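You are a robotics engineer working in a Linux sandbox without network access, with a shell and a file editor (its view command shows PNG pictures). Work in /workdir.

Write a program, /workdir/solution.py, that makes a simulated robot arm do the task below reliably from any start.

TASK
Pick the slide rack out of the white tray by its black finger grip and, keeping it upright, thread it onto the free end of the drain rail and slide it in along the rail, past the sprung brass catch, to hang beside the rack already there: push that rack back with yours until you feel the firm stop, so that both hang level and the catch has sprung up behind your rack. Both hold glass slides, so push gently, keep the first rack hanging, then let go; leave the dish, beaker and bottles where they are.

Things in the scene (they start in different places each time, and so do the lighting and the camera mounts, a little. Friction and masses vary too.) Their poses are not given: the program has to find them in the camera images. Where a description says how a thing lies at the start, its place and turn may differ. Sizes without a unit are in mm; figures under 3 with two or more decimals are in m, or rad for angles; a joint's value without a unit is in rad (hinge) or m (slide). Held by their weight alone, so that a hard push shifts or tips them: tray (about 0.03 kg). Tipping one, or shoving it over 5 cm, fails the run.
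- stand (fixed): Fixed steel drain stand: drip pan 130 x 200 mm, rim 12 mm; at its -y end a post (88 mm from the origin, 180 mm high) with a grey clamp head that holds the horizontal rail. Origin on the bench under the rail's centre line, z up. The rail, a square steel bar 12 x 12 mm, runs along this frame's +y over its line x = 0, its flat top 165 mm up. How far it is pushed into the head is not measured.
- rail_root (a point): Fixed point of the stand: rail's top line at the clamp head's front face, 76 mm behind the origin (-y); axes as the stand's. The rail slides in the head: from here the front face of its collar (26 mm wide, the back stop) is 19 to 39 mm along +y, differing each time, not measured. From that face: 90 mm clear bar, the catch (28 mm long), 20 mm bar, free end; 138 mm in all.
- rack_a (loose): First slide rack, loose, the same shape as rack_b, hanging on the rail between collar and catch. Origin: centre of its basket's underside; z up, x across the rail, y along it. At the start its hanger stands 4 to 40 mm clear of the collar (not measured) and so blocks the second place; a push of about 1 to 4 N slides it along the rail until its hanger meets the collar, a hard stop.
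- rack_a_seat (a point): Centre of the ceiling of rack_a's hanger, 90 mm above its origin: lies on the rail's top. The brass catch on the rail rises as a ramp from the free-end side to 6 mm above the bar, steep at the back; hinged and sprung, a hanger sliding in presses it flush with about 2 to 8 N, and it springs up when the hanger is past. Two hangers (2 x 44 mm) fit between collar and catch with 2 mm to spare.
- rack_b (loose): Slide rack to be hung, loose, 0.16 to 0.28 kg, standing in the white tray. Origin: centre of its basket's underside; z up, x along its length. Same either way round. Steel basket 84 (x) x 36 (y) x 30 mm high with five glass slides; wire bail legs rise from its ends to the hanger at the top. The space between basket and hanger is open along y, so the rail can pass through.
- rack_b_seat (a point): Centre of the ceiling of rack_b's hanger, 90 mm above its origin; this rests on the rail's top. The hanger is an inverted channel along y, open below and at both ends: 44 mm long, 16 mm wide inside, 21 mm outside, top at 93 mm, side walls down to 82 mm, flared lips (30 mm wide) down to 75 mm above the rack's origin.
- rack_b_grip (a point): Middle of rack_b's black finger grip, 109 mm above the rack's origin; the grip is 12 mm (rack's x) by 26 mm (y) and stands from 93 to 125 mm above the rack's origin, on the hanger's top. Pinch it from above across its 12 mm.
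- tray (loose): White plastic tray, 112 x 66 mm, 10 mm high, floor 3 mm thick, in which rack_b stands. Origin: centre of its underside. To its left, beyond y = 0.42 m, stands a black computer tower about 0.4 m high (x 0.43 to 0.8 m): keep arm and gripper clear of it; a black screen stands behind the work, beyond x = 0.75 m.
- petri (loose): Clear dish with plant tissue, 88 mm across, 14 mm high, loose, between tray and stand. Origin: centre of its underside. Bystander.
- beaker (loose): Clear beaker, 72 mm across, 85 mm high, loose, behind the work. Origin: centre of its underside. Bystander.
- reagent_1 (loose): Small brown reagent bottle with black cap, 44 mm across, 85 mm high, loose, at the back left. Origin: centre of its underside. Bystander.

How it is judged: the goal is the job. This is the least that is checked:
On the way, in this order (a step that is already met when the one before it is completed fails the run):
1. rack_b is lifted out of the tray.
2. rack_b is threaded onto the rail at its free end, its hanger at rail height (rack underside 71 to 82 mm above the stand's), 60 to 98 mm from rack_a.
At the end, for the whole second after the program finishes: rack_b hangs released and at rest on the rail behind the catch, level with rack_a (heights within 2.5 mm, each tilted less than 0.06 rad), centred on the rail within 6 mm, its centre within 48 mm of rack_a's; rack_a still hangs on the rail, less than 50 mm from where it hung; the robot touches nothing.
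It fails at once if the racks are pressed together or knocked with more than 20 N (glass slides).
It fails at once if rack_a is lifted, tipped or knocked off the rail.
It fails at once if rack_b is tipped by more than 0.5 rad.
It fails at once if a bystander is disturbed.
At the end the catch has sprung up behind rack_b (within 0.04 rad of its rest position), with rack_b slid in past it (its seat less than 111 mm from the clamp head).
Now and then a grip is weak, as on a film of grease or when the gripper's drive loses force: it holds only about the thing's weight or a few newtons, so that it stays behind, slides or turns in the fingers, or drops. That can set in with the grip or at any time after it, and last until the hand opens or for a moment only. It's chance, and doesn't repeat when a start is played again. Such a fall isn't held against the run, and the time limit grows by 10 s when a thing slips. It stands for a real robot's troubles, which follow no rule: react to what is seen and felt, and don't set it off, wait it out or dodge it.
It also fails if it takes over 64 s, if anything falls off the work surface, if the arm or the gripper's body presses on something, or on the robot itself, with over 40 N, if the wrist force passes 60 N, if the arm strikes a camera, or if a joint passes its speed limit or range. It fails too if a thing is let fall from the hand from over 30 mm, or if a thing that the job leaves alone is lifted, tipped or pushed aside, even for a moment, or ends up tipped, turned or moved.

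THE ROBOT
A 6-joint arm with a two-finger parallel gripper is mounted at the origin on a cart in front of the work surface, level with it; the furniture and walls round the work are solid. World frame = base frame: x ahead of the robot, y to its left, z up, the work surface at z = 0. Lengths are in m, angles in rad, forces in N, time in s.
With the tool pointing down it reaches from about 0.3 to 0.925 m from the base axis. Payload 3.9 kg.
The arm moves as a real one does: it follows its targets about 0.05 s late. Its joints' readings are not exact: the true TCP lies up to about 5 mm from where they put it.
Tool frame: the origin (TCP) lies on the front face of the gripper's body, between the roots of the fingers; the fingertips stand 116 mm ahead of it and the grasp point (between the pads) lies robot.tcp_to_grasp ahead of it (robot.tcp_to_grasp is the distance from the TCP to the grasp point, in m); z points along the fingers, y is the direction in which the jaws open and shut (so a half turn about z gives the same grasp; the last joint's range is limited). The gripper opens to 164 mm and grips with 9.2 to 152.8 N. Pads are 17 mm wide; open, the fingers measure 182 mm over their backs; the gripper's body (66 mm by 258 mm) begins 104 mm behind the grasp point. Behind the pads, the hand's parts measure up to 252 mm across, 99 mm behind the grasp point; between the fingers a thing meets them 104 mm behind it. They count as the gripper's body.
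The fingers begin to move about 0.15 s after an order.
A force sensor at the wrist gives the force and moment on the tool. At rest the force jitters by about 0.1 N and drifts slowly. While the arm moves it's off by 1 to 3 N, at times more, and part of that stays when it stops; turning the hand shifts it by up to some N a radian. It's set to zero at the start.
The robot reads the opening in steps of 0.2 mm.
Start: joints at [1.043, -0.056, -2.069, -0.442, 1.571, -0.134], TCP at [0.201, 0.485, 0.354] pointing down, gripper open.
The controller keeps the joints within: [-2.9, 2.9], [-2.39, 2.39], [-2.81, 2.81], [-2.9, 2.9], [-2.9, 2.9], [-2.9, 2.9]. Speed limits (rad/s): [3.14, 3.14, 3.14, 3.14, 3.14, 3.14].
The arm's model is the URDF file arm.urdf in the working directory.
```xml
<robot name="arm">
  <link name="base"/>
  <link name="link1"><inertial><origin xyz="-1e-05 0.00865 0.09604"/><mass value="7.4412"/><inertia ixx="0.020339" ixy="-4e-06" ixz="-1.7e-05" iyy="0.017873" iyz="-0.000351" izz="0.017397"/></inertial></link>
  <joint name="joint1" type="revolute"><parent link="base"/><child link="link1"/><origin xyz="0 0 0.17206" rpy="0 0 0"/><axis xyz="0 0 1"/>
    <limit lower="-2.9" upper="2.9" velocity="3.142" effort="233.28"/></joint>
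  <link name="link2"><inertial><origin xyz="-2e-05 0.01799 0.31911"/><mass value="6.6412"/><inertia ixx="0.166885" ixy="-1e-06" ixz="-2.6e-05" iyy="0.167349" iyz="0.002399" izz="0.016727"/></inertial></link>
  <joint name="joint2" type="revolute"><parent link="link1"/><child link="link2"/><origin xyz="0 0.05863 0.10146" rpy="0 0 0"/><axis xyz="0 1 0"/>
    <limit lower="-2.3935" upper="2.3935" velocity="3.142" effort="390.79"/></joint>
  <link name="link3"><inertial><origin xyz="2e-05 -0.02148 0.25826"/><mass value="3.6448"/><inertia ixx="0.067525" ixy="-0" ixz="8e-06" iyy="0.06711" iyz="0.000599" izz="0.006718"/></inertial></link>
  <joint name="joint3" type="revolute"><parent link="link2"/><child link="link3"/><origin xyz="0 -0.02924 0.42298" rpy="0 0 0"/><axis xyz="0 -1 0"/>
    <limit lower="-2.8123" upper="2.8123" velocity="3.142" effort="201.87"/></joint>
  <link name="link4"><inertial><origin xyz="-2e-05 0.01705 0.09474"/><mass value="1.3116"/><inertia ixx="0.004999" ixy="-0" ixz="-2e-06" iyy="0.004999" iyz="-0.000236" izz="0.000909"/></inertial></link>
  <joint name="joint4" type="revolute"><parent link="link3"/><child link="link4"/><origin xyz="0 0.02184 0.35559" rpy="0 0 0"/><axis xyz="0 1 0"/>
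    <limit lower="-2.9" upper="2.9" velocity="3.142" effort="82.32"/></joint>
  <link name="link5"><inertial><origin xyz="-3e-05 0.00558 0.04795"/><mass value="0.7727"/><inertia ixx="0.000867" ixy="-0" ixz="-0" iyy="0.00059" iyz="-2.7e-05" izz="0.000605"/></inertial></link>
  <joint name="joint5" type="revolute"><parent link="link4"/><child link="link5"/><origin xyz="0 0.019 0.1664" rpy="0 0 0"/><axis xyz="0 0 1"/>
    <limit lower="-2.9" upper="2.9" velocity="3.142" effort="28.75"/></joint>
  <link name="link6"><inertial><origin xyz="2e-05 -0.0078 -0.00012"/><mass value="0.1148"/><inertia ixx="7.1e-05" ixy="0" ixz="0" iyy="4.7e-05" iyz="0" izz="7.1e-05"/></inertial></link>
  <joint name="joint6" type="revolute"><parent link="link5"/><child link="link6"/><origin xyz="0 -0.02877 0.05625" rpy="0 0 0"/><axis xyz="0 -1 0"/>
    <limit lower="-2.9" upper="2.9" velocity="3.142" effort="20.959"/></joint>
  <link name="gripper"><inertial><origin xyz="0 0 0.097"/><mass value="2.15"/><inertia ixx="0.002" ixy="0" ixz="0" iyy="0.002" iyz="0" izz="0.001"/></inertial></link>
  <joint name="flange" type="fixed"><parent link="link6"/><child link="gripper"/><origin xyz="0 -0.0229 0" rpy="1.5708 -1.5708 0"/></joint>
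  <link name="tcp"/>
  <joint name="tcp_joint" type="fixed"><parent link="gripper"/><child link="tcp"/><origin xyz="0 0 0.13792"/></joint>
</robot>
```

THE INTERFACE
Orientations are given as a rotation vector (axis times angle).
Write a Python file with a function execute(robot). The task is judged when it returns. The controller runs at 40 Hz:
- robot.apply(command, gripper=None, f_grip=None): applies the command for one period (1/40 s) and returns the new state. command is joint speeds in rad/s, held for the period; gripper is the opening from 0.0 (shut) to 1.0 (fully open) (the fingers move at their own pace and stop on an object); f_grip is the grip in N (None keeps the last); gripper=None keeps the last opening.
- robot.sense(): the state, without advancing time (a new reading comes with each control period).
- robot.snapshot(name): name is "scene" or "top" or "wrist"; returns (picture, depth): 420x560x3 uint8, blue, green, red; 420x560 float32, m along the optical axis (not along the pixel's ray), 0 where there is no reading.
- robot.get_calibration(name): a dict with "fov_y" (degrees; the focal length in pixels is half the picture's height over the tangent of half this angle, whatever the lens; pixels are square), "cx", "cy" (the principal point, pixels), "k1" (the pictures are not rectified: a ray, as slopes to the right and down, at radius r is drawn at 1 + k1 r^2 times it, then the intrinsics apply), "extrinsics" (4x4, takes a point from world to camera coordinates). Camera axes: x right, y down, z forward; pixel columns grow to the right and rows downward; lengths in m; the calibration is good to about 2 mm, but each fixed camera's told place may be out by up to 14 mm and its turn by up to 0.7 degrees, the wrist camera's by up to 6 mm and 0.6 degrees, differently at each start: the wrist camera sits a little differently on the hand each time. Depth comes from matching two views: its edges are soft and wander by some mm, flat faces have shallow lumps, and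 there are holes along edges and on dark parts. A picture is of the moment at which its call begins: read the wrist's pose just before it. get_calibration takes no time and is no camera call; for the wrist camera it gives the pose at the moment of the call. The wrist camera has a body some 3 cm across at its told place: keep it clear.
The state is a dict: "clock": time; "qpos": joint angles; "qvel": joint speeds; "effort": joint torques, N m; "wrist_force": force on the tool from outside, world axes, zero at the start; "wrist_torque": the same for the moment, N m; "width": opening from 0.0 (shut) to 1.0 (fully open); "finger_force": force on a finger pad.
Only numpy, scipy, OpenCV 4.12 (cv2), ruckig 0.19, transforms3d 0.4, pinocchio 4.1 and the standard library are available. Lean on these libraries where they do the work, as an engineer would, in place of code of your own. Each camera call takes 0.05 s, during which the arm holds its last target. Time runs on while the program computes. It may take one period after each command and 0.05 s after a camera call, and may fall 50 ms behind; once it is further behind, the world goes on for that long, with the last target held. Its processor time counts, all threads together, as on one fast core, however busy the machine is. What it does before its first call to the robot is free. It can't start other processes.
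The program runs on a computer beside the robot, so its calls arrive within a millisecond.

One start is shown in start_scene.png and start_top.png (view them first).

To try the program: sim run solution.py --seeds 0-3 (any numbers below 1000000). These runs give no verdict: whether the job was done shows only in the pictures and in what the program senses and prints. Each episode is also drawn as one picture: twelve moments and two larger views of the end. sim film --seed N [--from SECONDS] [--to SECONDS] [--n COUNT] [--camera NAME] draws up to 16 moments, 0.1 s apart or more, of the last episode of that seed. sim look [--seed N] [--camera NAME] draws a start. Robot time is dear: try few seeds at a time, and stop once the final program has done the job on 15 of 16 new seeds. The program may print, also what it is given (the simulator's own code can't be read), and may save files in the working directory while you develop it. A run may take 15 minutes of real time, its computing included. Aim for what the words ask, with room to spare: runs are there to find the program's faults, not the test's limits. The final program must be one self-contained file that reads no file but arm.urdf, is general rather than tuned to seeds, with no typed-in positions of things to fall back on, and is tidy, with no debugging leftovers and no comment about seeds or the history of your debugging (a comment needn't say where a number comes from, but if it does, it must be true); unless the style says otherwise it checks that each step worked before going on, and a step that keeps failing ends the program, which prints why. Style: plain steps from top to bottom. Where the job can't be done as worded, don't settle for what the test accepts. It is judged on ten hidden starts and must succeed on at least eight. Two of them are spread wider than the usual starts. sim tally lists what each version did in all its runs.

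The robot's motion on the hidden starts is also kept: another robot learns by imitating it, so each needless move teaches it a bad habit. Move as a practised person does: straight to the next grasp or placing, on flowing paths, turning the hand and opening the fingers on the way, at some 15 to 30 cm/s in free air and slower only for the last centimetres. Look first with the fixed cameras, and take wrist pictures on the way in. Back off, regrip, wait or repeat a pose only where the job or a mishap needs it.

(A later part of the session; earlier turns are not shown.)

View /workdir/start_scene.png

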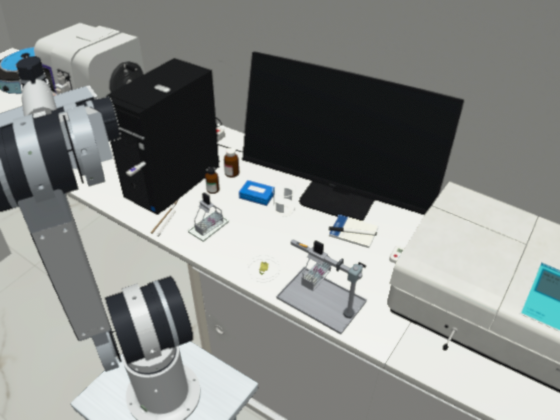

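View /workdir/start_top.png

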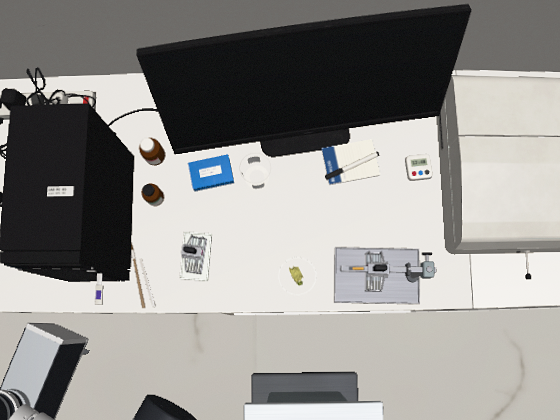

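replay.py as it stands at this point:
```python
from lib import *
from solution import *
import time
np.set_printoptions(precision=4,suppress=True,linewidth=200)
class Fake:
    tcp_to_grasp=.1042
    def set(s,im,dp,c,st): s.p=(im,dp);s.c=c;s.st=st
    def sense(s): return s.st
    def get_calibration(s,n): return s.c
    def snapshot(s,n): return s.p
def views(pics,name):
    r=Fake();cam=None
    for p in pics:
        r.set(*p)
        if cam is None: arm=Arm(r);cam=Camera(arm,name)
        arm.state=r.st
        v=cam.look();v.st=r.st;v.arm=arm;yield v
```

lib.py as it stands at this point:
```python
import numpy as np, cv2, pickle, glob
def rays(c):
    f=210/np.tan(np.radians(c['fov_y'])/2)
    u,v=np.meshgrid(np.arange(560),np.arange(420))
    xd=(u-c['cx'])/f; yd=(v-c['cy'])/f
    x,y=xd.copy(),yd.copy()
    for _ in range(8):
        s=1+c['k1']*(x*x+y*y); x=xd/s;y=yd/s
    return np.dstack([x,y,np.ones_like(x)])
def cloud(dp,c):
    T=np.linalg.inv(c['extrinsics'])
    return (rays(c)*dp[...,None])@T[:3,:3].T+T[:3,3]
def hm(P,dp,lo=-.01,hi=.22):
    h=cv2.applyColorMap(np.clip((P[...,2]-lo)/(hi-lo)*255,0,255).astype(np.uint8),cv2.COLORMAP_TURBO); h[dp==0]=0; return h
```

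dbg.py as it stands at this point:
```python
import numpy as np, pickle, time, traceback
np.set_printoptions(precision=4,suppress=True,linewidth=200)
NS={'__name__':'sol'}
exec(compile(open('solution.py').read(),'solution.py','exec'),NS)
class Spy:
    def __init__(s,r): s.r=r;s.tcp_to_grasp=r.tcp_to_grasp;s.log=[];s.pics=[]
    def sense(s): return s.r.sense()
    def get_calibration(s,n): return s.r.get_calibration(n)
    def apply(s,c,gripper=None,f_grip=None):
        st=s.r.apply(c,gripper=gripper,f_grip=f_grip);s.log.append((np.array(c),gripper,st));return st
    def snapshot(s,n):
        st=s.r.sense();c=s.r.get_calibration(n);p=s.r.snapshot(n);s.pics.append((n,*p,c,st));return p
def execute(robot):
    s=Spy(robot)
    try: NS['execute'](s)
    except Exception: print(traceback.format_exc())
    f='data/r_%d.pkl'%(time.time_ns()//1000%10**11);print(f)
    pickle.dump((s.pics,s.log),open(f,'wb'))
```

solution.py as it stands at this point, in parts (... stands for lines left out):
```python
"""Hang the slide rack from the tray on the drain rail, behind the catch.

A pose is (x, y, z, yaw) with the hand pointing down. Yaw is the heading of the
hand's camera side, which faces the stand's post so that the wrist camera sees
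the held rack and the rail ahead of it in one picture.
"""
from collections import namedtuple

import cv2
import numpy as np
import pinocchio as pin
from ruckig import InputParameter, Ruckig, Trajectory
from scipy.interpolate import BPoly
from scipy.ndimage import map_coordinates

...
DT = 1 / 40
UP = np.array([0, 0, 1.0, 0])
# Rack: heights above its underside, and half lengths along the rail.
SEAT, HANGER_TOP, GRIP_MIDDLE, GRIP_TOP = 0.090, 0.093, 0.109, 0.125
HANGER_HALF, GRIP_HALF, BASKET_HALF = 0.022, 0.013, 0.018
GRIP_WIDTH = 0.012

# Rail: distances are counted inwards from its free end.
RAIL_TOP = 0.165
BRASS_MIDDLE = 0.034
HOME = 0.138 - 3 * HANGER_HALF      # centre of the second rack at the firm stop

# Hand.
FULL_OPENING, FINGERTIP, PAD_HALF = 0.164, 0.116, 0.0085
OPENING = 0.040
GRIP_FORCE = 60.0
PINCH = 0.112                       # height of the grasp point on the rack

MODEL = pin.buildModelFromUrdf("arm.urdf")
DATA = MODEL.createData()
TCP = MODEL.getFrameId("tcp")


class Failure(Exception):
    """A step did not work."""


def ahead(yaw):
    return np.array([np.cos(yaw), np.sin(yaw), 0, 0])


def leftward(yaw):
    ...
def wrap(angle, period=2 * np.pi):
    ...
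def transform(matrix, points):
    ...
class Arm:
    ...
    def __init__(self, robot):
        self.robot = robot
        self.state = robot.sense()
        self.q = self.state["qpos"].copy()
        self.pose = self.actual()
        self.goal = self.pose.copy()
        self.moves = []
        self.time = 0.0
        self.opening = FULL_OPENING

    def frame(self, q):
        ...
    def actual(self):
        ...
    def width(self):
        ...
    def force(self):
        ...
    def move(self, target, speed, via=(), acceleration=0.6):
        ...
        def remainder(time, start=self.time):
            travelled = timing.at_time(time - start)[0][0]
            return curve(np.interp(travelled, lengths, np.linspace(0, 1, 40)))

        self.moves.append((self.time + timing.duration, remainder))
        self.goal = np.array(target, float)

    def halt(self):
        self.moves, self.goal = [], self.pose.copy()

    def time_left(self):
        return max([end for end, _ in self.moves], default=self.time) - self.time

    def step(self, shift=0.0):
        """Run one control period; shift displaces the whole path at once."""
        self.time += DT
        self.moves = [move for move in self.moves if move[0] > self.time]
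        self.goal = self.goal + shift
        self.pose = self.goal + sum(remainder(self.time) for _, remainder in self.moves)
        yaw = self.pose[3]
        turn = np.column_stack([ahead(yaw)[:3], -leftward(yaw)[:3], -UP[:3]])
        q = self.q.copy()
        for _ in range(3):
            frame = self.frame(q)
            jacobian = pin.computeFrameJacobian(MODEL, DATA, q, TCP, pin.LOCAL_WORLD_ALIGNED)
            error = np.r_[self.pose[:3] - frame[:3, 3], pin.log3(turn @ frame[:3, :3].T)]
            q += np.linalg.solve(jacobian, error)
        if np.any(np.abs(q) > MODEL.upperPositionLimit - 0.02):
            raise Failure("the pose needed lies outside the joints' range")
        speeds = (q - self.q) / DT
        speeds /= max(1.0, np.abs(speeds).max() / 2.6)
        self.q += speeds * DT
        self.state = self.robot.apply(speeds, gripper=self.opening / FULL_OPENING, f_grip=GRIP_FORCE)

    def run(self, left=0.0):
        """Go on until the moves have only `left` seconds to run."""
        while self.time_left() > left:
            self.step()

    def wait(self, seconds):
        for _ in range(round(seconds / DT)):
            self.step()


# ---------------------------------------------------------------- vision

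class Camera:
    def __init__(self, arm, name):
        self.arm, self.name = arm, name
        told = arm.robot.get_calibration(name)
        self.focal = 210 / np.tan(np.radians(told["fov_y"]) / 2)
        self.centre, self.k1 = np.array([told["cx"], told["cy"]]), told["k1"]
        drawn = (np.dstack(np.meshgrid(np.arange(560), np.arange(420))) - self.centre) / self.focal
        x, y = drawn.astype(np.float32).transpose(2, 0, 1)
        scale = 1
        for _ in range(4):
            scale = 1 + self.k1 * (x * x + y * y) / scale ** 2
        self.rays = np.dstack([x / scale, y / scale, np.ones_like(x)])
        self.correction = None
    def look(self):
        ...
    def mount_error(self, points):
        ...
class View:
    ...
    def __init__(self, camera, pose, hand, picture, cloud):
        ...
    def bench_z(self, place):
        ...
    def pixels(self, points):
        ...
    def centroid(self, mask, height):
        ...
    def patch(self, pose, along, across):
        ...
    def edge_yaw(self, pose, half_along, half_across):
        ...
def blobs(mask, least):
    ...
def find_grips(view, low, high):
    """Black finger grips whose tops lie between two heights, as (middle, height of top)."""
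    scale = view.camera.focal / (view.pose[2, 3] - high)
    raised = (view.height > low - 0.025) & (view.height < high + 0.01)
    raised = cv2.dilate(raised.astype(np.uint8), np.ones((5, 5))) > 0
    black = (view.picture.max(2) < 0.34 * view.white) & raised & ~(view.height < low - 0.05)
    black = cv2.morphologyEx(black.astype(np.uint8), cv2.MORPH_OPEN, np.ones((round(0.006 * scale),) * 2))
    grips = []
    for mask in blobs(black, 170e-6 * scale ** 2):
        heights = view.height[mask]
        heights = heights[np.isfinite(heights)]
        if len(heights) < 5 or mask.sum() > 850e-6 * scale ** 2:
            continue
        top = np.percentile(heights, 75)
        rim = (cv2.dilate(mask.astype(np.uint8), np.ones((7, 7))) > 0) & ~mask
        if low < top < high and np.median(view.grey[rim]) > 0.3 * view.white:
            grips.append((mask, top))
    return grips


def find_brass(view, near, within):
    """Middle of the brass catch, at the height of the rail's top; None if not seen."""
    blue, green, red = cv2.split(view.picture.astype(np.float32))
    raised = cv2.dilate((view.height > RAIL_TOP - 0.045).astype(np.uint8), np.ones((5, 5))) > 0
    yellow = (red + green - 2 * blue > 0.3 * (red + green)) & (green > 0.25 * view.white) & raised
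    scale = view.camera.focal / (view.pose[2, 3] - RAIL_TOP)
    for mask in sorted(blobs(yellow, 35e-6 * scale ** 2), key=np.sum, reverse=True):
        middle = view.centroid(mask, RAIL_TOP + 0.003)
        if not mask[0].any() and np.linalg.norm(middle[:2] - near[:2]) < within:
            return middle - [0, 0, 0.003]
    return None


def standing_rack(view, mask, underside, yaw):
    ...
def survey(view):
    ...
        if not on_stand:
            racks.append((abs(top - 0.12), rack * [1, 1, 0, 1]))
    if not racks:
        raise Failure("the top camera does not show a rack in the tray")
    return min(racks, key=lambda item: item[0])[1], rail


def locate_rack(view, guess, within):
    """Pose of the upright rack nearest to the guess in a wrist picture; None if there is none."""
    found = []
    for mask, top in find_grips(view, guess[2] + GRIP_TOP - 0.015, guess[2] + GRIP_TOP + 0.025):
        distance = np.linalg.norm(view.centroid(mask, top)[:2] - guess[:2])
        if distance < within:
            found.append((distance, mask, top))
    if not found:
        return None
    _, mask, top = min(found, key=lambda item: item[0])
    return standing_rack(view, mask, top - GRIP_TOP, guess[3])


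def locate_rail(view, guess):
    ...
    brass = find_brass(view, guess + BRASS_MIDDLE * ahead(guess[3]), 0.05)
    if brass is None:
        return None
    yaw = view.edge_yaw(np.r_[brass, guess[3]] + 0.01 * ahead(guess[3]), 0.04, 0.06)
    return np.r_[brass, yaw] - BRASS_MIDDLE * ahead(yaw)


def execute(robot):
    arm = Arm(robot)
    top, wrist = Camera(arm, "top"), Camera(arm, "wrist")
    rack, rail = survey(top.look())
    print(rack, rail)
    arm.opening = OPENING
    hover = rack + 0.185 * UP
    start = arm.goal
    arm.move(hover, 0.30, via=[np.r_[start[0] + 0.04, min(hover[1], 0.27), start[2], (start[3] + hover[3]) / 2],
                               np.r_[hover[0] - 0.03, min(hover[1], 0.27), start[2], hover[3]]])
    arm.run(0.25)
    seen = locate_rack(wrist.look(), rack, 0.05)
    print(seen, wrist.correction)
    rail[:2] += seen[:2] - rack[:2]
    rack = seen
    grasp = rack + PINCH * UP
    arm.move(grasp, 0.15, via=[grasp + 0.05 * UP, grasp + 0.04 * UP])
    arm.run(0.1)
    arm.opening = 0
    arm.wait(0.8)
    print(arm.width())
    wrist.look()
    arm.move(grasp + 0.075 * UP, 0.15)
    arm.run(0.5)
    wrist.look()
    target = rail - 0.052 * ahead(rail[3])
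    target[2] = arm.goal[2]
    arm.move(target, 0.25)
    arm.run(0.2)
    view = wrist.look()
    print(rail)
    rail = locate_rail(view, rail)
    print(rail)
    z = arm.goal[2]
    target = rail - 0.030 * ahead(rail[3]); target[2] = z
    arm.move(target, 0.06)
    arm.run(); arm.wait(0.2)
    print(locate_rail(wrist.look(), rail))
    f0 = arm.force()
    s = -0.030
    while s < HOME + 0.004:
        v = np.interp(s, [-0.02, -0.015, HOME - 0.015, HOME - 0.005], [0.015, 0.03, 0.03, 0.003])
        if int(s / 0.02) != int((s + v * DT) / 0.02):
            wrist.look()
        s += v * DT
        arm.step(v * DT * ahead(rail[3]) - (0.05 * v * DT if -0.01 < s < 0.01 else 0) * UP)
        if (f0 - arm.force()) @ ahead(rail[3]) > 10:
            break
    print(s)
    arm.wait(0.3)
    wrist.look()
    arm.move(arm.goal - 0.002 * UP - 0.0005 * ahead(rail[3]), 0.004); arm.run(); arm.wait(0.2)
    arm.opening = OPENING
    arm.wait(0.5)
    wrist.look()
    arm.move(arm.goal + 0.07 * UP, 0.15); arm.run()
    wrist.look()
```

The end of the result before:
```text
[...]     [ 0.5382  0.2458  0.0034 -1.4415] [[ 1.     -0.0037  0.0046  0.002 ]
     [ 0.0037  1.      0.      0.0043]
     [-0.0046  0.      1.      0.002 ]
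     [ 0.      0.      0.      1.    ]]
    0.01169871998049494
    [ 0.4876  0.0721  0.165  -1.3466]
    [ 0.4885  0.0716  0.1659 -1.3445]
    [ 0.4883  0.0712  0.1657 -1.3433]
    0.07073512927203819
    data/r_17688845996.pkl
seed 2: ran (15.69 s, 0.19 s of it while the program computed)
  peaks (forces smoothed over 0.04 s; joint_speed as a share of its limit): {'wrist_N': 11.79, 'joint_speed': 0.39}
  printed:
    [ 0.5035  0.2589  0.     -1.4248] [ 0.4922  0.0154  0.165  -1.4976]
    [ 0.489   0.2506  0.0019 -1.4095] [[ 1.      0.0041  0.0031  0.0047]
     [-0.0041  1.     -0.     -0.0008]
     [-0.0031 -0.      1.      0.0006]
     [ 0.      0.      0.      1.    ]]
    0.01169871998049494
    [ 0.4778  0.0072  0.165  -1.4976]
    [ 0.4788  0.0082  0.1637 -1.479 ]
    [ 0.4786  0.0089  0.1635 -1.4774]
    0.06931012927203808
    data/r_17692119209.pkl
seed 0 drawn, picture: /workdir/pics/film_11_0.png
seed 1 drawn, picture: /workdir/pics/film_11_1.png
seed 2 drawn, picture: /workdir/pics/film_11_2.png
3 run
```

```bash
cd /workdir; cat > plot.py <<'E'
from replay import *
import sys
def plot(f,t0=0):
    pics,log=pickle.load(open(f,'rb'));r=Fake();r.st=log[0][2];a=Arm(r)
    t=np.array([l[2]['clock'] for l in log]);P=[]
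    for l in log: a.state=l[2];P.append(a.actual())
    P=np.array(P);F=np.array([l[2]['wrist_force'] for l in log]);y=P[-1,3]
    R=np.array([ahead(y)[:3],leftward(y)[:3],[0,0,1]]);F=F@R.T;X=(P[:,:3]-P[-1,:3])@R.T
    V=np.linalg.norm(np.gradient(P[:,:3],t,axis=0),axis=1)
    W=np.array([l[2]['width']*164 for l in log]);FF=np.array([l[2]['finger_force'] for l in log])
    return t,X,F,V,W,FF,[p[4]['clock'] for p in pics]
if __name__=='__main__':
  out=[]
  for f in sys.argv[1:]:
    t,X,F,V,W,FF,pt=plot(f);im=np.full((330,1600,3),255,np.uint8);sc=1550/t[-1]
    for k in range(-14,11,2): cv2.line(im,(30,130-k*13),(1600,130-k*13),(225,225,225) if k else (0,0,0));cv2.putText(im,str(k),(0,135-k*13),0,.4,(0,0,0))
    for k in range(int(t[-1])+1): cv2.putText(im,str(k),(int(30+k*sc),325),0,.4,(0,0,0))
    for p in pt: cv2.line(im,(int(30+p*sc),0),(int(30+p*sc),330),(200,230,200))
    for v,c in ((F[:,0],(0,0,255)),(F[:,1],(0,160,0)),(F[:,2],(255,0,0)),(V*30,(0,0,0)),(W/10,(0,160,255)),(FF/10,(200,0,200))):
        cv2.polylines(im,[np.c_[30+t*sc,130-v*13].astype(np.int32)],0,c,1,cv2.LINE_AA)
    cv2.putText(im,f,(40,300),0,.5,(0,0,0));out.append(im)
  cv2.imwrite('a.png',np.vstack(out))
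E
python3 plot.py data/r_17691020544.pkl data/r_17688845996.pkl data/r_17692119209.pkl
cat > show.py <<'E'
from lib import *
import sys
pics,log=pickle.load(open(sys.argv[1],'rb'));T=[]
for n,im,dp,c,s in pics[1:]:
    a=cv2.resize(im[60:300,220:420],None,fx=1.6,fy=1.6,interpolation=cv2.INTER_CUBIC);cv2.putText(a,'%.2f'%s['clock'],(5,15),0,.5,(0,0,255));T.append(a)
while len(T)%5:T.append(T[0]*0)
cv2.imwrite('b.png',np.vstack([np.hstack(T[i:i+5]) for i in range(0,len(T),5)]))
E
python3 show.py data/r_17691020544.pkl
```

View /workdir/a.png

View /workdir/b.png

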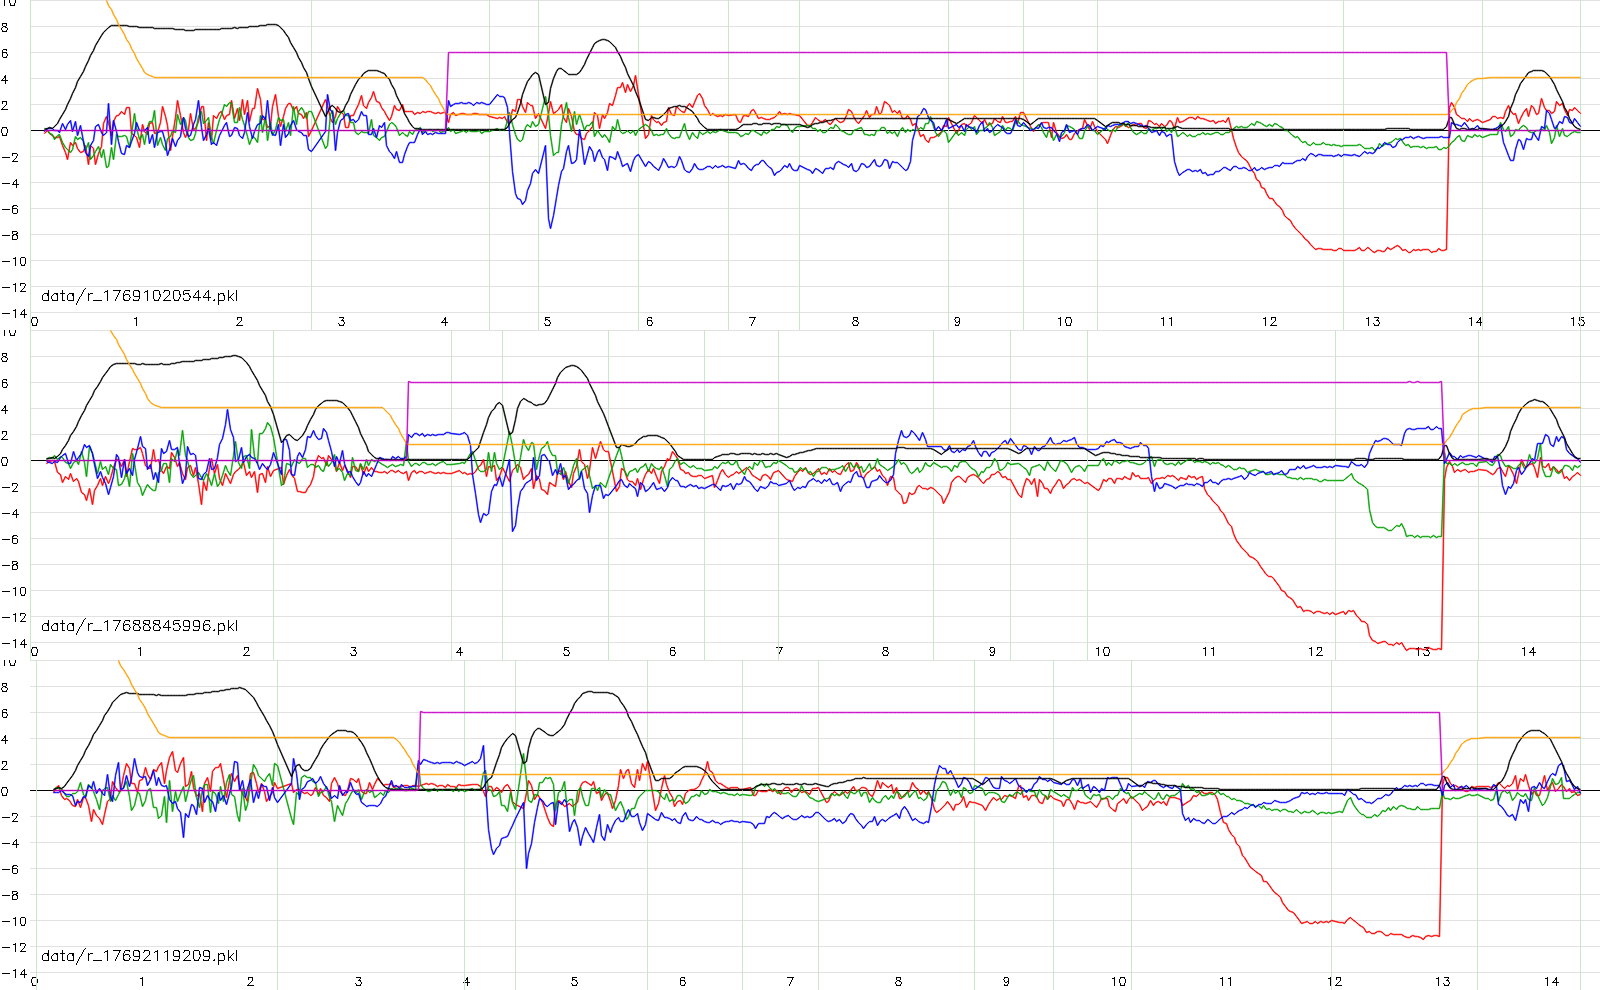

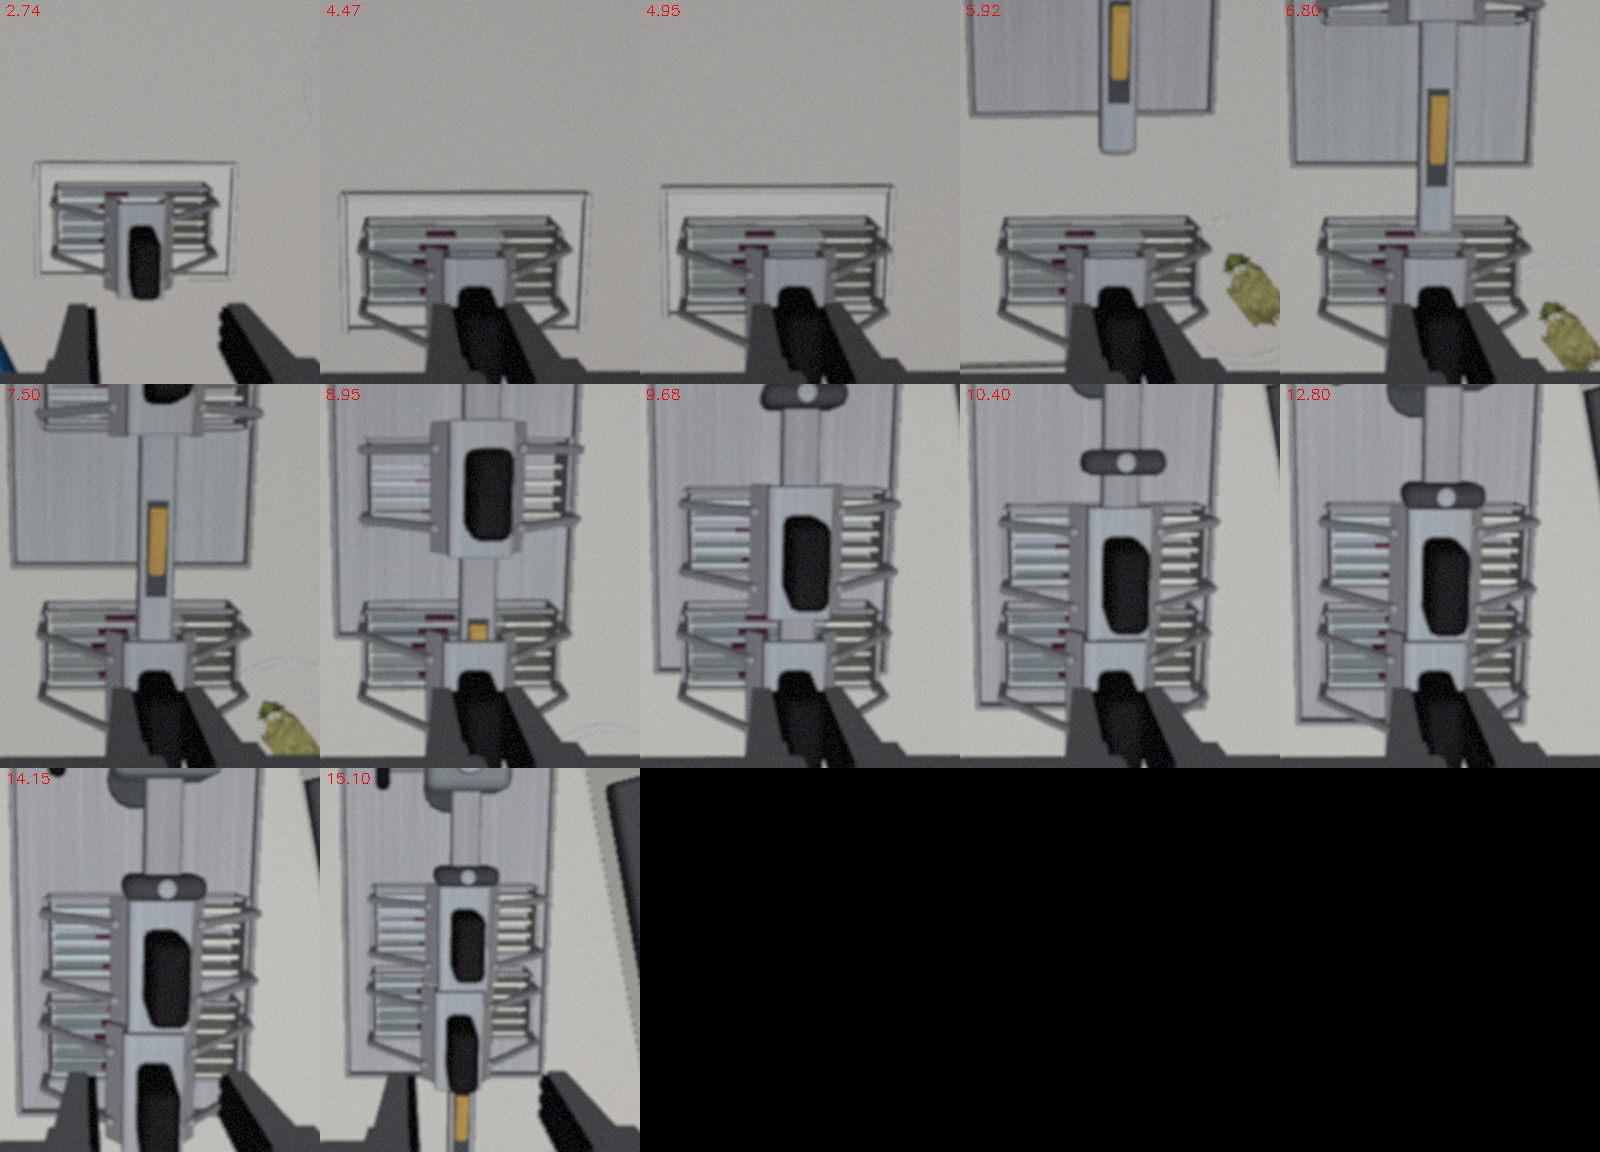

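```bash
cd /workdir; cat > held.py <<'E'


def seat_offset(view):
    """From the grasp point to the held rack's seat, found at the foot of its grip; None if not seen."""
    hand = np.r_[view.hand[:3, 3], np.arctan2(view.hand[1, 0], view.hand[0, 0])]
    forward, left = ahead(hand[3]), leftward(hand[3])
    along, across = np.arange(0, 0.034, 0.0002), np.arange(-0.009, 0.0091, 0.0002)
    level = hand - (PINCH - HANGER_TOP) * UP
    for _ in range(2):
        patch = view.patch(level, along, across)
        profile = patch[:, np.abs(across) < 0.0025].mean(1)
        black = profile[:10].mean()
        rise = np.flatnonzero(profile > black + 0.25 * view.white)
        if black > 0.34 * view.white or len(rise) == 0 or rise[0] > len(along) - 25:
            return None
        halfway = (black + np.median(profile[rise[0] + 5:rise[0] + 25])) / 2
        foot = np.argmax(profile > halfway)
        strip = level + (along[foot] + np.linspace(0.0025, 0.006, 8))[:, None, None] * forward + across[20:-20:3, None] * left
        rows, columns = np.round(view.pixels(strip)).astype(int)
        heights = view.points[rows, columns, 2]
        if np.isfinite(heights).sum() < 20:
            return None
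        level[2] = np.nanmedian(heights)
    dark = patch[max(foot - 10, 0)] < halfway
    middle = across[dark].mean() if dark.any() else 0.0
    return (along[foot] - GRIP_HALF) * forward + middle * left + (level[2] - HANGER_TOP + SEAT - hand[2]) * UP


def swing(view, offset):
    """How far the held rack has turned in the fingers, from where its basket's front is."""
    points = view.points[120:300:2, ::2].reshape(-1, 3) - view.hand[:3, 3] - offset[:3]
    along, across, down = (points @ view.hand[:3, :3]).T
    basket = (np.abs(down - 0.063) < 0.009) & (np.abs(np.abs(across) - 0.025) < 0.012) & (np.abs(along) < 0.05)
    if basket.sum() < 20:
        return np.pi / 2
    return (np.percentile(along[basket], 98) - BASKET_HALF) / 0.063
E
cat head.py tail.py held.py > solution.py
cat > t2.py <<'E'
from replay import *
import sys
for f in sys.argv[1:]:
    pics,log=pickle.load(open(f,'rb'));print(f);rail=None
    for j,v in enumerate(views([p[1:] for p in pics[1:]],'wrist')):
        h=v.arm.actual();R=np.array([ahead(h[3]),leftward(h[3]),UP])
        if j==4:
            rail=locate_rail(v,h+.03*ahead(h[3]))
            al=np.arange(-.01,.06,.001);print('  prof',v.patch(rail,al,np.array([0.]))[:,0].astype(int))
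        if j and v.st['width']<.1:
            o=seat_offset(v);print(j,'%.2f'%v.st['clock'],(R@o*1000).round(1),'swing %.3f'%swing(v,o), None if rail is None else (R@(h+o-rail)*1000).round(1))
    for m,t in find_grips(v,.18,.22): print('final',(R@(np.r_[v.centroid(m,t-.016),0]-rail)*1000).round(1),t)
    g=rail+np.arange(.004,.05,.002)[:,None]*ahead(rail[3])+.003*UP;r,c=np.round(v.pixels(g)).astype(int)
    print((np.array([np.nanmedian(v.height[a,b-2:b+3]) for a,b in zip(r,c)])*1000-165).round(1)); print(v.picture[r,c,2])
E
python3 t2.py data/r_17691020544.pkl data/r_17688845996.pkl data/r_17692119209.pkl
```

```text
data/r_17691020544.pkl
1 4.47 [ -1.2  -0.7 -23.1] swing 0.013 None
2 4.95 [ -1.   -0.7 -22.8] swing -0.004 None
3 5.92 [ -1.   -0.6 -22.9] swing -0.026 None
  prof [131 106 120 106 114 116 133 150 122 122 135 150 146 150 149 150 146 146 150 148 147 147 147 150 145 105  67  66  66  66  69  64  83 124 129 130 129 132 128 129 128 130 129 133 128 131 134 131 131
 129 131 135 130 131 117  75  75 127 146 146 143 144 143 144 146 144 143 144 143 140]
4 6.80 [ -1.   -0.6 -23. ] swing -0.009 [-30.7   0.2   2.2]
5 7.50 [ -1.   -0.6 -23. ] swing -0.006 [-21.8   0.1   2.1]
6 8.95 [ -1.   -0.6 -22.9] swing -0.006 [17.1  0.4  1.4]
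7 9.68 [ -1.   -0.6 -22.8] swing 0.346 [37.5  0.1  1.2]
8 10.40 [ -1.2  -0.7 -23.1] swing 0.450 [57.5  0.   1. ]
9 12.80 [ -1.4  -0.7 -23.3] swing 0.436 [67.7 -0.1  0.7]
final [111.8  -1.3  19.2] 0.20015606030360905
final [67.1  0.7 19.1] 0.20008438111251808
[211.4 209.8 208.2 206.6 203.4   nan   3.4   0.2  -0.    0.4   0.6   0.8   1.8   2.1   2.2   2.9   3.6   4.1   5.3   5.5   8.7  28.3  35.5]
[ 63  79  80  83  75 114 103  64  72  80 148 175 170 170 172 173 169 169 170 173 138  26  25]
data/r_17688845996.pkl
1 3.96 [ -0.4  -0.6 -23. ] swing 0.008 None
2 4.43 [ -0.2  -0.6 -22.9] swing -0.011 None
3 5.43 [ -0.2  -0.5 -23. ] swing -0.013 None
  prof [134 122 109 127 141 145 159 166 137 114 131 141 141 140 140 140 143 142 142 139 140 142 138 140 137  99  83  82  84  82  82  84  98 126 131 130 132 130 132 130 132 131 129 130 134 130 129 130 131
 129 131 130 131 131 122  87  93 128 138 137 136 135 136 137 136 136 135 133 134 134]
4 6.33 [ -0.4  -0.6 -23.2] swing -0.009 [-30.5  -0.3   1.7]
5 7.03 [ -0.4  -0.6 -23.2] swing -0.010 [-21.5   0.1   2. ]
6 8.48 [ -0.2  -0.5 -23. ] swing -0.016 [17.7  0.5  1.4]
7 9.21 [ -0.4  -0.6 -23.1] swing 0.340 [37.7  0.2  1.1]
8 9.93 [ -0.2  -0.5 -23. ] swing 0.426 [58.1  0.1  1.1]
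9 12.26 [ -0.4  -0.5 -23.2] swing 0.435 [67.8  0.6  0.7]
final [111.8  -1.3  19. ] 0.19989743232902585
final [67.4  0.7 18.8] 0.19973242206918423
[213.8 213.7 211.6 210.1 209.4 207.1 193.2   nan  -0.1   0.2  -0.4  -0.2   0.5   0.8   2.8   2.7   3.3   3.4   4.2   3.9   6.8  27.   35. ]
[ 34  82 107 104 107 104 104  73  72  78 153 176 175 176 178 175 178 182 174 172 142  39  42]
data/r_17692119209.pkl
1 4.02 [ -0.4  -1.  -23.1] swing 0.002 None
2 4.49 [ -0.2  -1.  -22.9] swing -0.001 None
3 5.72 [ -0.4  -0.9 -23. ] swing -0.018 None
  prof [141 134 106 114 106 109 123 123 148 153 144 147 144 143 143 145 143 145 145 144 145 144 142 143 142 107  63  65  63  63  62  62  87 134 146 144 141 145 145 143 145 145 144 144 145 144 144 143 146
 143 145 145 142 140 128  77  66 116 141 144 143 143 143 144 142 143 145 142 140 141]
4 6.59 [ -0.4  -0.9 -22.9] swing -0.019 [-29.4  -0.4   2.9]
5 7.29 [ -0.2  -0.9 -22.8] swing -0.022 [-20.3  -0.6   3. ]
6 8.74 [ -0.2  -0.9 -22.9] swing -0.021 [18.6 -0.2  2.1]
7 9.47 [ -0.2  -0.9 -23. ] swing 0.396 [39.  -0.5  1.8]
8 10.19 [ -0.4  -1.  -23. ] swing 0.352 [59.1 -0.5  1.8]
9 12.04 [ -0.6  -1.  -23.1] swing 0.450 [67.6 -0.2  1.4]
final [110.7  -1.4  19.7] 0.2009137639798737
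final [67.6  0.1 19.1] 0.20043517360801666
[212.4 211.2 210.  208.5 200.2 160.4  11.2   0.8   0.6  -0.1   0.9   1.2   1.7   3.    2.7   3.2   3.1   4.1   4.7   4.8   4.9  19.4  32.1]
[ 70  69  69  66  86 145  98  68  73  70 152 185 181 185 183 185 192 194 190 187 128  45  60]
/workdir/t2.py:14: RuntimeWarning: All-NaN slice encountered
  print((np.array([np.nanmedian(v.height[a,b-2:b+3]) for a,b in zip(r,c)])*1000-165).round(1)); print(v.picture[r,c,2])
```

```bash
cd /workdir; python3 - <<'E'
h=open('head.py').read();t=open('tail.py').read();hd=open('held.py').read()
h=h.replace("from collections import namedtuple\n\n","")
h=h.replace("BRASS_MIDDLE = 0.034\n","BRASS_MIDDLE = 0.038                # middle of the brass that stands out of the bar\n")
h=h.replace("""PINCH = 0.112                       # height of the grasp point on the rack
""","""PINCH = 0.112                       # height of the grasp point on the rack
HOVER = 0.185                       # and its height for a look at the rack

# Threading: places of the rack's centre along the rail, gaps under its ceiling.
ARRIVAL, GATE, SUPPORTED = -0.048, -0.028, 0.007
ENTRY_GAP, SLIDING_GAP = 0.0027, 0.0012
ATTEMPTS = 5
""")
h=h.replace('''    """A step did not work."""
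''','''    """The job cannot go on."""


class Mishap(Exception):
    """The rack has to be gripped afresh; `rack` is about where it stands or hangs."""

    def __init__(self, reason, rack):
        super().__init__(reason)
        self.rack = rack
''')
h=h.replace("""        self.moves = []
        self.time""","""        self.velocity = np.zeros(4)
        self.moves = []
        self.time""")
h=h.replace('''    def halt(self):
        self.moves, self.goal = [], self.pose.copy()
''','''    def brake(self):
        """Drop all moves and come to rest at 2 m/s^2."""
        duration = np.linalg.norm(self.velocity[:3]) / 2 + DT
        end, runout = self.time + duration, self.velocity * duration / 2
        self.moves = [(end, lambda time: -runout * ((end - time) / duration) ** 2)]
        self.goal = self.pose + runout
''')
h=h.replace("""        self.pose = self.goal + sum(remainder(self.time) for _, remainder in self.moves)
        yaw = self.pose[3]
""","""        pose = self.goal + sum(remainder(self.time) for _, remainder in self.moves)
        self.pose, self.velocity = pose, (pose - self.pose) / DT
        yaw = pose[3]
""").replace("error = np.r_[self.pose[:3]","error = np.r_[pose[:3]")
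h=h.replace('''f_grip=GRIP_FORCE)

    def run(self, left=0.0):
        """Go on until the moves have only `left` seconds to run."""
        while self.time_left() > left:
            self.step()

    def wait(self, seconds):
        for _ in range(round(seconds / DT)):
            self.step()
''','''f_grip=GRIP_FORCE)
        if np.linalg.norm(self.force()) > 30:
            raise Failure("the hand met something hard")

    def run(self, left=0.0, until=lambda: False):
        """Go on until the moves have only `left` seconds to run; brake and return True on `until`."""
        while self.time_left() > left:
            self.step()
            if until():
                self.brake()
                return True
        return False

    def wait(self, until, seconds):
        """Step until the condition holds, and say whether it did in time."""
        for _ in range(round(seconds / DT)):
            if until():
                return True
            self.step()
        return until()

    def pressed(self):
        return self.force()[2] > 8

    def empty(self):
        return self.width() < GRIP_WIDTH - 0.003
''')
h=h.replace("as (middle, height of top)","as (pixel mask, height of top)")
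t=t[:t.index("def execute")].rstrip()+"\n"
t=t.replace('''def find_brass(view, near, within):
    """Middle of the brass catch, at the height of the rail's top; None if not seen."""
    blue, green, red = cv2.split(view.picture.astype(np.float32))
    raised = cv2.dilate((view.height > RAIL_TOP - 0.045).astype(np.uint8), np.ones((5, 5))) > 0
    yellow = (red + green - 2 * blue > 0.3 * (red + green)) & (green > 0.25 * view.white) & raised
''','''def brass_pixels(view):
    blue, green, red = cv2.split(view.picture.astype(np.float32))
    raised = cv2.dilate((view.height > RAIL_TOP - 0.045).astype(np.uint8), np.ones((5, 5))) > 0
    return (red + green - 2 * blue > 0.3 * (red + green)) & (green > 0.25 * view.white) & raised


def find_brass(view, near, within):
    """Middle of the brass catch, at the height of the rail's top; None if not seen."""
''').replace("blobs(yellow,","blobs(brass_pixels(view),")
steps='''

# ---------------------------------------------------------------- steps

def within_wrist_range(rack, limit):
    """The rack is the same either way round: take the other way if the last joint cannot turn so far."""
    turn = np.arctan2(rack[1], rack[0]) - rack[3]
    return rack + [0, 0, 0, np.pi * np.sign(turn) * (abs(turn) > limit)]


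def progress(arm, rail, offset):
    """How far the held rack's centre is in from the rail's free end."""
    return (arm.actual() + offset - rail) @ ahead(rail[3])


def hand_at(rail, distance, gap, offset):
    """The hand pose that holds the rack's seat on the rail's line, `gap` above its top."""
    return rail + distance * ahead(rail[3]) + gap * UP - offset


def approach(arm, rack):
    """Swing round the tower's corner to above the rack, turning and narrowing the hand."""
    start, hover = arm.goal, rack + HOVER * UP
    lane = min(hover[1], 0.27)
    arm.opening = OPENING
    arm.move(hover, 0.30, via=[np.r_[start[0] + 0.04, lane, start[2], (start[3] + 2 * hover[3]) / 3],
                               np.r_[hover[0] - 0.03, lane, start[2], hover[3]]])


def pick(arm, wrist, guess):
    """Look at the rack on the way in, come down on it and pinch its grip; returns its pose."""
    for _ in range(3):
        arm.run(left=0.3)
        rack = locate_rack(wrist.look(), guess)
        if rack is None:
            raise Failure("no upright rack is to be seen below the hand")
        rack = guess = within_wrist_range(rack, 2.9)
        if np.linalg.norm((rack - arm.goal)[:2]) < 0.035 and abs(rack[3] - arm.goal[3]) < 0.3:
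            break
        arm.move(rack + HOVER * UP, 0.20)
    grasp = rack + PINCH * UP
    arm.move(grasp, 0.15, via=[grasp + 0.055 * UP, grasp + 0.045 * UP])
    if arm.run(left=0.25, until=arm.pressed):
        raise Mishap("the fingers came down on something", rack)
    arm.opening = 0.0
    gripped = arm.wait(lambda: arm.state["finger_force"] > GRIP_FORCE / 2 and arm.time_left() <= 0, 1.2)
    if not gripped or abs(arm.width() - GRIP_WIDTH) > 0.002:
        raise Mishap("the fingers did not close firmly on the grip", rack)
    return rack


def carry(arm, left):
    """Run the moves with the rack in hand."""
    if arm.run(left, until=arm.empty):
        raise Mishap("the rack fell from the fingers", arm.actual() * [1, 1, 0, 1])


def put_back(arm, stood, offset, reason):
    """Stand a slipping rack where it stood before, for a fresh grip."""
    arm.brake()
    target = stood + SEAT * UP - offset
    above = np.r_[target[:2], max(arm.goal[2], target[2]), target[3]]
    arm.move(target + 0.004 * UP, 0.20, via=[above, above])
    carry(arm, 0.15)
    arm.move(target - 0.002 * UP, 0.015)
    arm.run(until=arm.pressed)
    raise Mishap(reason, stood)


def lift(arm, wrist, rack):
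    """Raise the rack to rail height and see that it comes along; returns its seat's offset."""
    offset = (SEAT - PINCH) * UP
    arm.move(np.r_[rack[:2], RAIL_TOP + ENTRY_GAP, rack[3]] - offset, 0.15, acceleration=0.5)
    arm.wait(lambda: arm.actual()[2] > rack[2] + PINCH + 0.008, 1.0)
    seen = seat_offset(wrist.look())
    if seen is None:
        arm.brake()
        raise Mishap("the rack is not in the fingers", rack)
    if seen[2] < offset[2] - 0.005:
        put_back(arm, rack, seen, "the rack stayed behind")
    return seen


def line_up(arm, wrist, stood, rail, offset):
    """Carry the rack to just before the rail's free end; returns the rail's pose and the seat's offset."""
    target = hand_at(rail, ARRIVAL, ENTRY_GAP, offset)
    target[2] = arm.goal[2]
    overshoot = max(0.0, (arm.goal - target) @ ahead(rail[3]))
    arm.move(target, 0.22, via=[arm.goal - 1.3 * overshoot * ahead(rail[3])], acceleration=0.5)
    for look in range(5):
        carry(arm, 0.25 if look == 0 else 0.15)
        view = wrist.look()
        before, offset = offset, seat_offset(view)
        if offset is None:
            put_back(arm, stood, before, "the rack has slipped out of sight in the fingers")
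        still_sliding = look > 0 and offset[2] < before[2] - 0.0015
        if still_sliding or offset[2] < SEAT - PINCH - 0.010 or abs(swing(view, offset)) > 0.09:
            put_back(arm, stood, offset * UP, "the rack has slipped in the fingers")
        seen = locate_rail(view, rail)
        if seen is None:
            arm.move(arm.goal + 0.010 * ahead(rail[3]), 0.06)
            continue
        rail = seen
        target = hand_at(rail, GATE, ENTRY_GAP, offset)
        error = np.linalg.norm((target - arm.goal) * [1, 1, 1, 0.05])
        arm.move(target, 0.07)
        if error < 0.002:
            return rail, offset
    raise Failure("the rack cannot be lined up with the rail")


def hanging(rail, distance):
    """Pose of a rack hanging that far in from the free end."""
    return rail + distance * ahead(rail[3]) - SEAT * UP


def give_way(load, rail):
    """A small shift that eases the hanger off the rail's side or top when it bears on them hard."""
    side = load @ leftward(rail[3])
    return 3e-5 * (side - np.clip(side, -2.5, 2.5)) * leftward(rail[3]) + 2e-5 * max(load[2] - 9, 0) * UP


def withdraw(arm, stood, rail, offset, reason):
    """Take back a rack that the rail would not carry yet."""
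    arm.move(arm.goal + (ARRIVAL - progress(arm, rail, offset)) * ahead(rail[3]), 0.06)
    carry(arm, 0.0)
    put_back(arm, stood, offset, reason)


def slide(arm, wrist, stood, rail, offset):
    """Thread the rack on and slide it over the catch until both racks stand against the firm stop."""
    forward = ahead(rail[3])
    distance = last_seen = progress(arm, rail, offset)
    threaded = distance > 0
    gripped, speed, next_look, drag = offset, 0.0, max(distance + 0.008, 0.0), [0.0]
    unloaded = [arm.force() * [1, 1, 0, 0] if threaded else arm.force()]
    while True:
        wanted = np.interp(distance, [-0.016, -0.008, 0.024, 0.032, HOME - 0.012, HOME - 0.003],
                           [0.025, 0.050, 0.050, 0.035, 0.035, 0.007])
        speed = min(wanted, speed + 0.2 * DT)
        load = arm.force() - np.median(unloaded, axis=0)
        arm.step(speed * DT * forward + give_way(load, rail))
        distance = progress(arm, rail, offset)
        push = (np.median(unloaded, axis=0) - arm.force()) @ forward
        if distance < -HANGER_HALF:
            unloaded.append(arm.force())
        if distance > -0.012 and not threaded:
            arm.move(arm.goal - (ENTRY_GAP - SLIDING_GAP) * UP, 0.01)
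            threaded = True
        if HOME - 0.012 < distance < HOME - 0.004:
            drag.append(push)
        stopped = distance > HOME - 0.004 and push > min(max(np.median(drag), 1.5) + 4.5, 12)
        blocked = push > (6 if distance < 0 else 13)
        overrun = distance > HOME + 0.007
        if arm.empty():
            if last_seen < 0:
                raise Mishap("the rack fell from the fingers", arm.actual() * [1, 1, 0, 1])
            raise Mishap("the rack slid out of the fingers", hanging(rail, last_seen))
        if not (stopped or blocked or overrun or distance > next_look):
            continue

        offset = seat_offset(wrist.look())
        lost = offset is None
        if lost:
            offset = gripped
        else:
            last_seen = progress(arm, rail, offset)
        slipped = lost or abs((offset - gripped) @ forward) > 0.004
        if stopped and not slipped and last_seen > HOME - 0.004:
            return np.median(unloaded, axis=0)
        if slipped or blocked or overrun:
            reason = "the rack slipped in the fingers" if slipped else "the stop was not felt where it should be"
            if last_seen < SUPPORTED:
                withdraw(arm, stood, rail, offset, reason)
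            settle(arm, rail, np.median(unloaded, axis=0))
            raise Mishap(reason, hanging(rail, last_seen))
        next_look = last_seen + 0.016 if last_seen < HOME - 0.018 else np.inf


def settle(arm, rail, unloaded):
    """Ease off the push and let the rail take the rack's weight."""
    forward = ahead(rail[3])
    for _ in range(14):
        load = arm.force() - unloaded
        pushing, bearing = -load @ forward > 2.5, load[2] > 2.0
        if bearing and not pushing:
            return
        arm.step(DT * (-0.005 * pushing * forward - 0.007 * (not bearing) * UP) + give_way(load, rail))


def let_go(arm, above):
    """Open the hand, then leave upwards for a look at the rack."""
    arm.opening = OPENING
    if not arm.wait(lambda: arm.width() > GRIP_WIDTH + 0.010, 1.0):
        raise Failure("the fingers do not open")
    arm.move(above, 0.18, via=[np.r_[arm.goal[:2], max(arm.goal[2], above[2]), arm.goal[3]]])


def check_hung(view, rail):
    """Both racks hang level and together at the stop, with the catch up behind them."""
    racks = sorted(((np.r_[view.centroid(mask, top - GRIP_TOP + GRIP_MIDDLE), 0] - rail) @ ahead(rail[3]), top)
                   for mask, top in find_grips(view, RAIL_TOP + 0.022, RAIL_TOP + 0.050))
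    racks = [rack for rack in racks if 0 < rack[0] < HOME + 3 * HANGER_HALF]
    if len(racks) != 2:
        raise Failure("two racks are not to be seen on the rail")
    (near, near_top), (far, far_top) = racks
    brass = view.height[brass_pixels(view) & (view.height > RAIL_TOP - 0.005)]
    catch_down = len(brass) > 30 and np.median(brass) < RAIL_TOP + 0.001
    if near < HOME - 0.004 or far - near > 0.0475 or abs(far_top - near_top) > 0.003 or catch_down:
        raise Mishap("the rack does not hang home behind the catch", hanging(rail, near))


def hang_rack(robot):
    arm = Arm(robot)
    top, wrist = Camera(arm, "top"), Camera(arm, "wrist")
    rough, rail = survey(top.look())
    rack = stood = within_wrist_range(rough, 2.75)
    approach(arm, rack)
    for _ in range(ATTEMPTS):
        try:
            rack = pick(arm, wrist, rack)
            if rough is not None:
                rail[:2] += (rack - rough)[:2]      # the top camera is out by about as much at the stand
                rough = None
            if rack[2] < (RAIL_TOP - SEAT) / 2:
                stood = rack
                offset = lift(arm, wrist, rack)
                rail, offset = line_up(arm, wrist, stood, rail, offset)
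            else:
                offset = seat_offset(wrist.look())
                if offset is None:
                    raise Mishap("the rack is not in the fingers", rack)
            unloaded = slide(arm, wrist, stood, rail, offset)
            settle(arm, rail, unloaded)
            let_go(arm, arm.goal + 0.080 * UP)
            arm.run()
            check_hung(wrist.look(), rail)
            return
        except Mishap as mishap:
            print(f"Gripping again: {mishap}.")
            rack = mishap.rack
            let_go(arm, rack + HOVER * UP - 0.010 * ahead(rack[3]))
    arm.run()
    raise Failure(f"no success in {ATTEMPTS} attempts")


def execute(robot):
    try:
        hang_rack(robot)
        print("The rack hangs behind the catch.")
    except Failure as failure:
        print(f"Stopped: {failure}.")
'''
t=t.replace("def locate_rack(view, guess, within)","def locate_rack(view, guess)").replace("if distance < within:","if distance < 0.10:")
open('solution.py','w').write(h+t+hd+steps)
E
rm head.py tail.py held.py
cat > clear.py <<'E'
from replay import *
class R(Fake):
    def apply(s,c,gripper=None,f_grip=None): s.st=dict(s.st,qpos=s.st['qpos']+c*DT);s.v=max(getattr(s,'v',0),abs(c).max());return s.st
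d=pickle.load(open(sorted(glob.glob('data/p_*'))[0],'rb'))
for x,y in ((.42,.36),(.6,.36),(.55,.33),(.62,.1),(.42,.1)):
  for yaw in (-2.1,-1.57,-1.):
    r=R();r.st=d['s'];a=Arm(r);approach(a,np.array([x,y,0,yaw]));cl=[];rad=[]
    while a.time_left()>0:
        a.step();p=a.pose
        pts=np.array([p+i*ahead(p[3])+j*leftward(p[3]) for i in (-.033,.033) for j in np.linspace(-.129,.129,15)]+[p+.095*ahead(p[3])])
        dx=.43-pts[:,0];dy=.42-pts[:,1];cl.append(np.where((dx>0)&(dy>0),np.hypot(dx,dy),np.maximum(dx,dy)).min());rad.append(np.hypot(*p[:2]))
    print(x,y,yaw,'min %.3f end %.3f T %.2f v %.2f r %.2f'%(min(cl),cl[-1],a.time,r.v,min(rad)),a.q[5].round(2))
E
python3 clear.py; sim run dbg.py --seeds 3-6
```

```text
0.42 0.36 -2.1 min 0.024 end 0.024 T 2.35 v 1.87 r 0.43 2.68
0.42 0.36 -1.57 min 0.022 end 0.027 T 2.22 v 1.65 r 0.43 2.15
0.42 0.36 -1.0 min -0.037 end -0.037 T 2.12 v 1.34 r 0.43 1.58
0.6 0.36 -2.1 min -0.034 end -0.034 T 2.75 v 1.72 r 0.46 2.54
0.6 0.36 -1.57 min -0.009 end 0.027 T 2.65 v 1.47 r 0.46 2.01
0.6 0.36 -1.0 min -0.037 end -0.037 T 2.55 v 1.15 r 0.46 1.44
0.55 0.33 -2.1 min -0.004 end -0.004 T 2.60 v 1.75 r 0.45 2.53
0.55 0.33 -1.57 min -0.001 end 0.057 T 2.50 v 1.51 r 0.45 2.0
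0.55 0.33 -1.0 min -0.007 end -0.007 T 2.40 v 1.19 r 0.45 1.43
0.62 0.1 -2.1 min 0.089 end 0.226 T 3.10 v 1.10 r 0.38 2.15
0.62 0.1 -1.57 min 0.096 end 0.287 T 3.02 v 0.88 r 0.38 1.62
0.62 0.1 -1.0 min 0.096 end 0.223 T 2.95 v 0.74 r 0.38 1.05
0.42 0.1 -2.1 min 0.097 end 0.249 T 2.67 v 1.44 r 0.34 2.17
0.42 0.1 -1.57 min 0.097 end 0.287 T 2.57 v 1.20 r 0.34 1.64
0.42 0.1 -1.0 min 0.097 end 0.223 T 2.50 v 0.92 r 0.34 1.07
seed 3: ran (12.74 s, 0.52 s of it while the program computed)
  peaks (forces smoothed over 0.04 s; joint_speed as a share of its limit): {'wrist_N': 10.52, 'joint_speed': 0.5}
  printed:
    The rack hangs behind the catch.
    data/r_18139619011.pkl
seed 4: ran (12.67 s, 0.47 s of it while the program computed)
  peaks (forces smoothed over 0.04 s; joint_speed as a share of its limit): {'wrist_N': 7.36, 'joint_speed': 0.46}
  printed:
    The rack hangs behind the catch.
    data/r_18139017146.pkl
seed 5: ran (12.6 s, 0.05 s of it while the program computed)
  peaks (forces smoothed over 0.04 s; joint_speed as a share of its limit): {'wrist_N': 11.44, 'joint_speed': 0.45}
  printed:
    The rack hangs behind the catch.
    data/r_18138259196.pkl
seed 6: ran (1.83 s, 0.48 s of it while the program computed)
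  peaks (forces smoothed over 0.04 s; joint_speed as a share of its limit): {'wrist_N': 0.04, 'joint_speed': 0.0}
  printed:
    Stopped: the top camera does not show the rail with its rack and catch.
    data/r_18124732283.pkl
seed 3 drawn, picture: /workdir/pics/film_15_3.png
seed 4 drawn, picture: /workdir/pics/film_15_4.png
seed 5 drawn, picture: /workdir/pics/film_15_5.png
4 run
```

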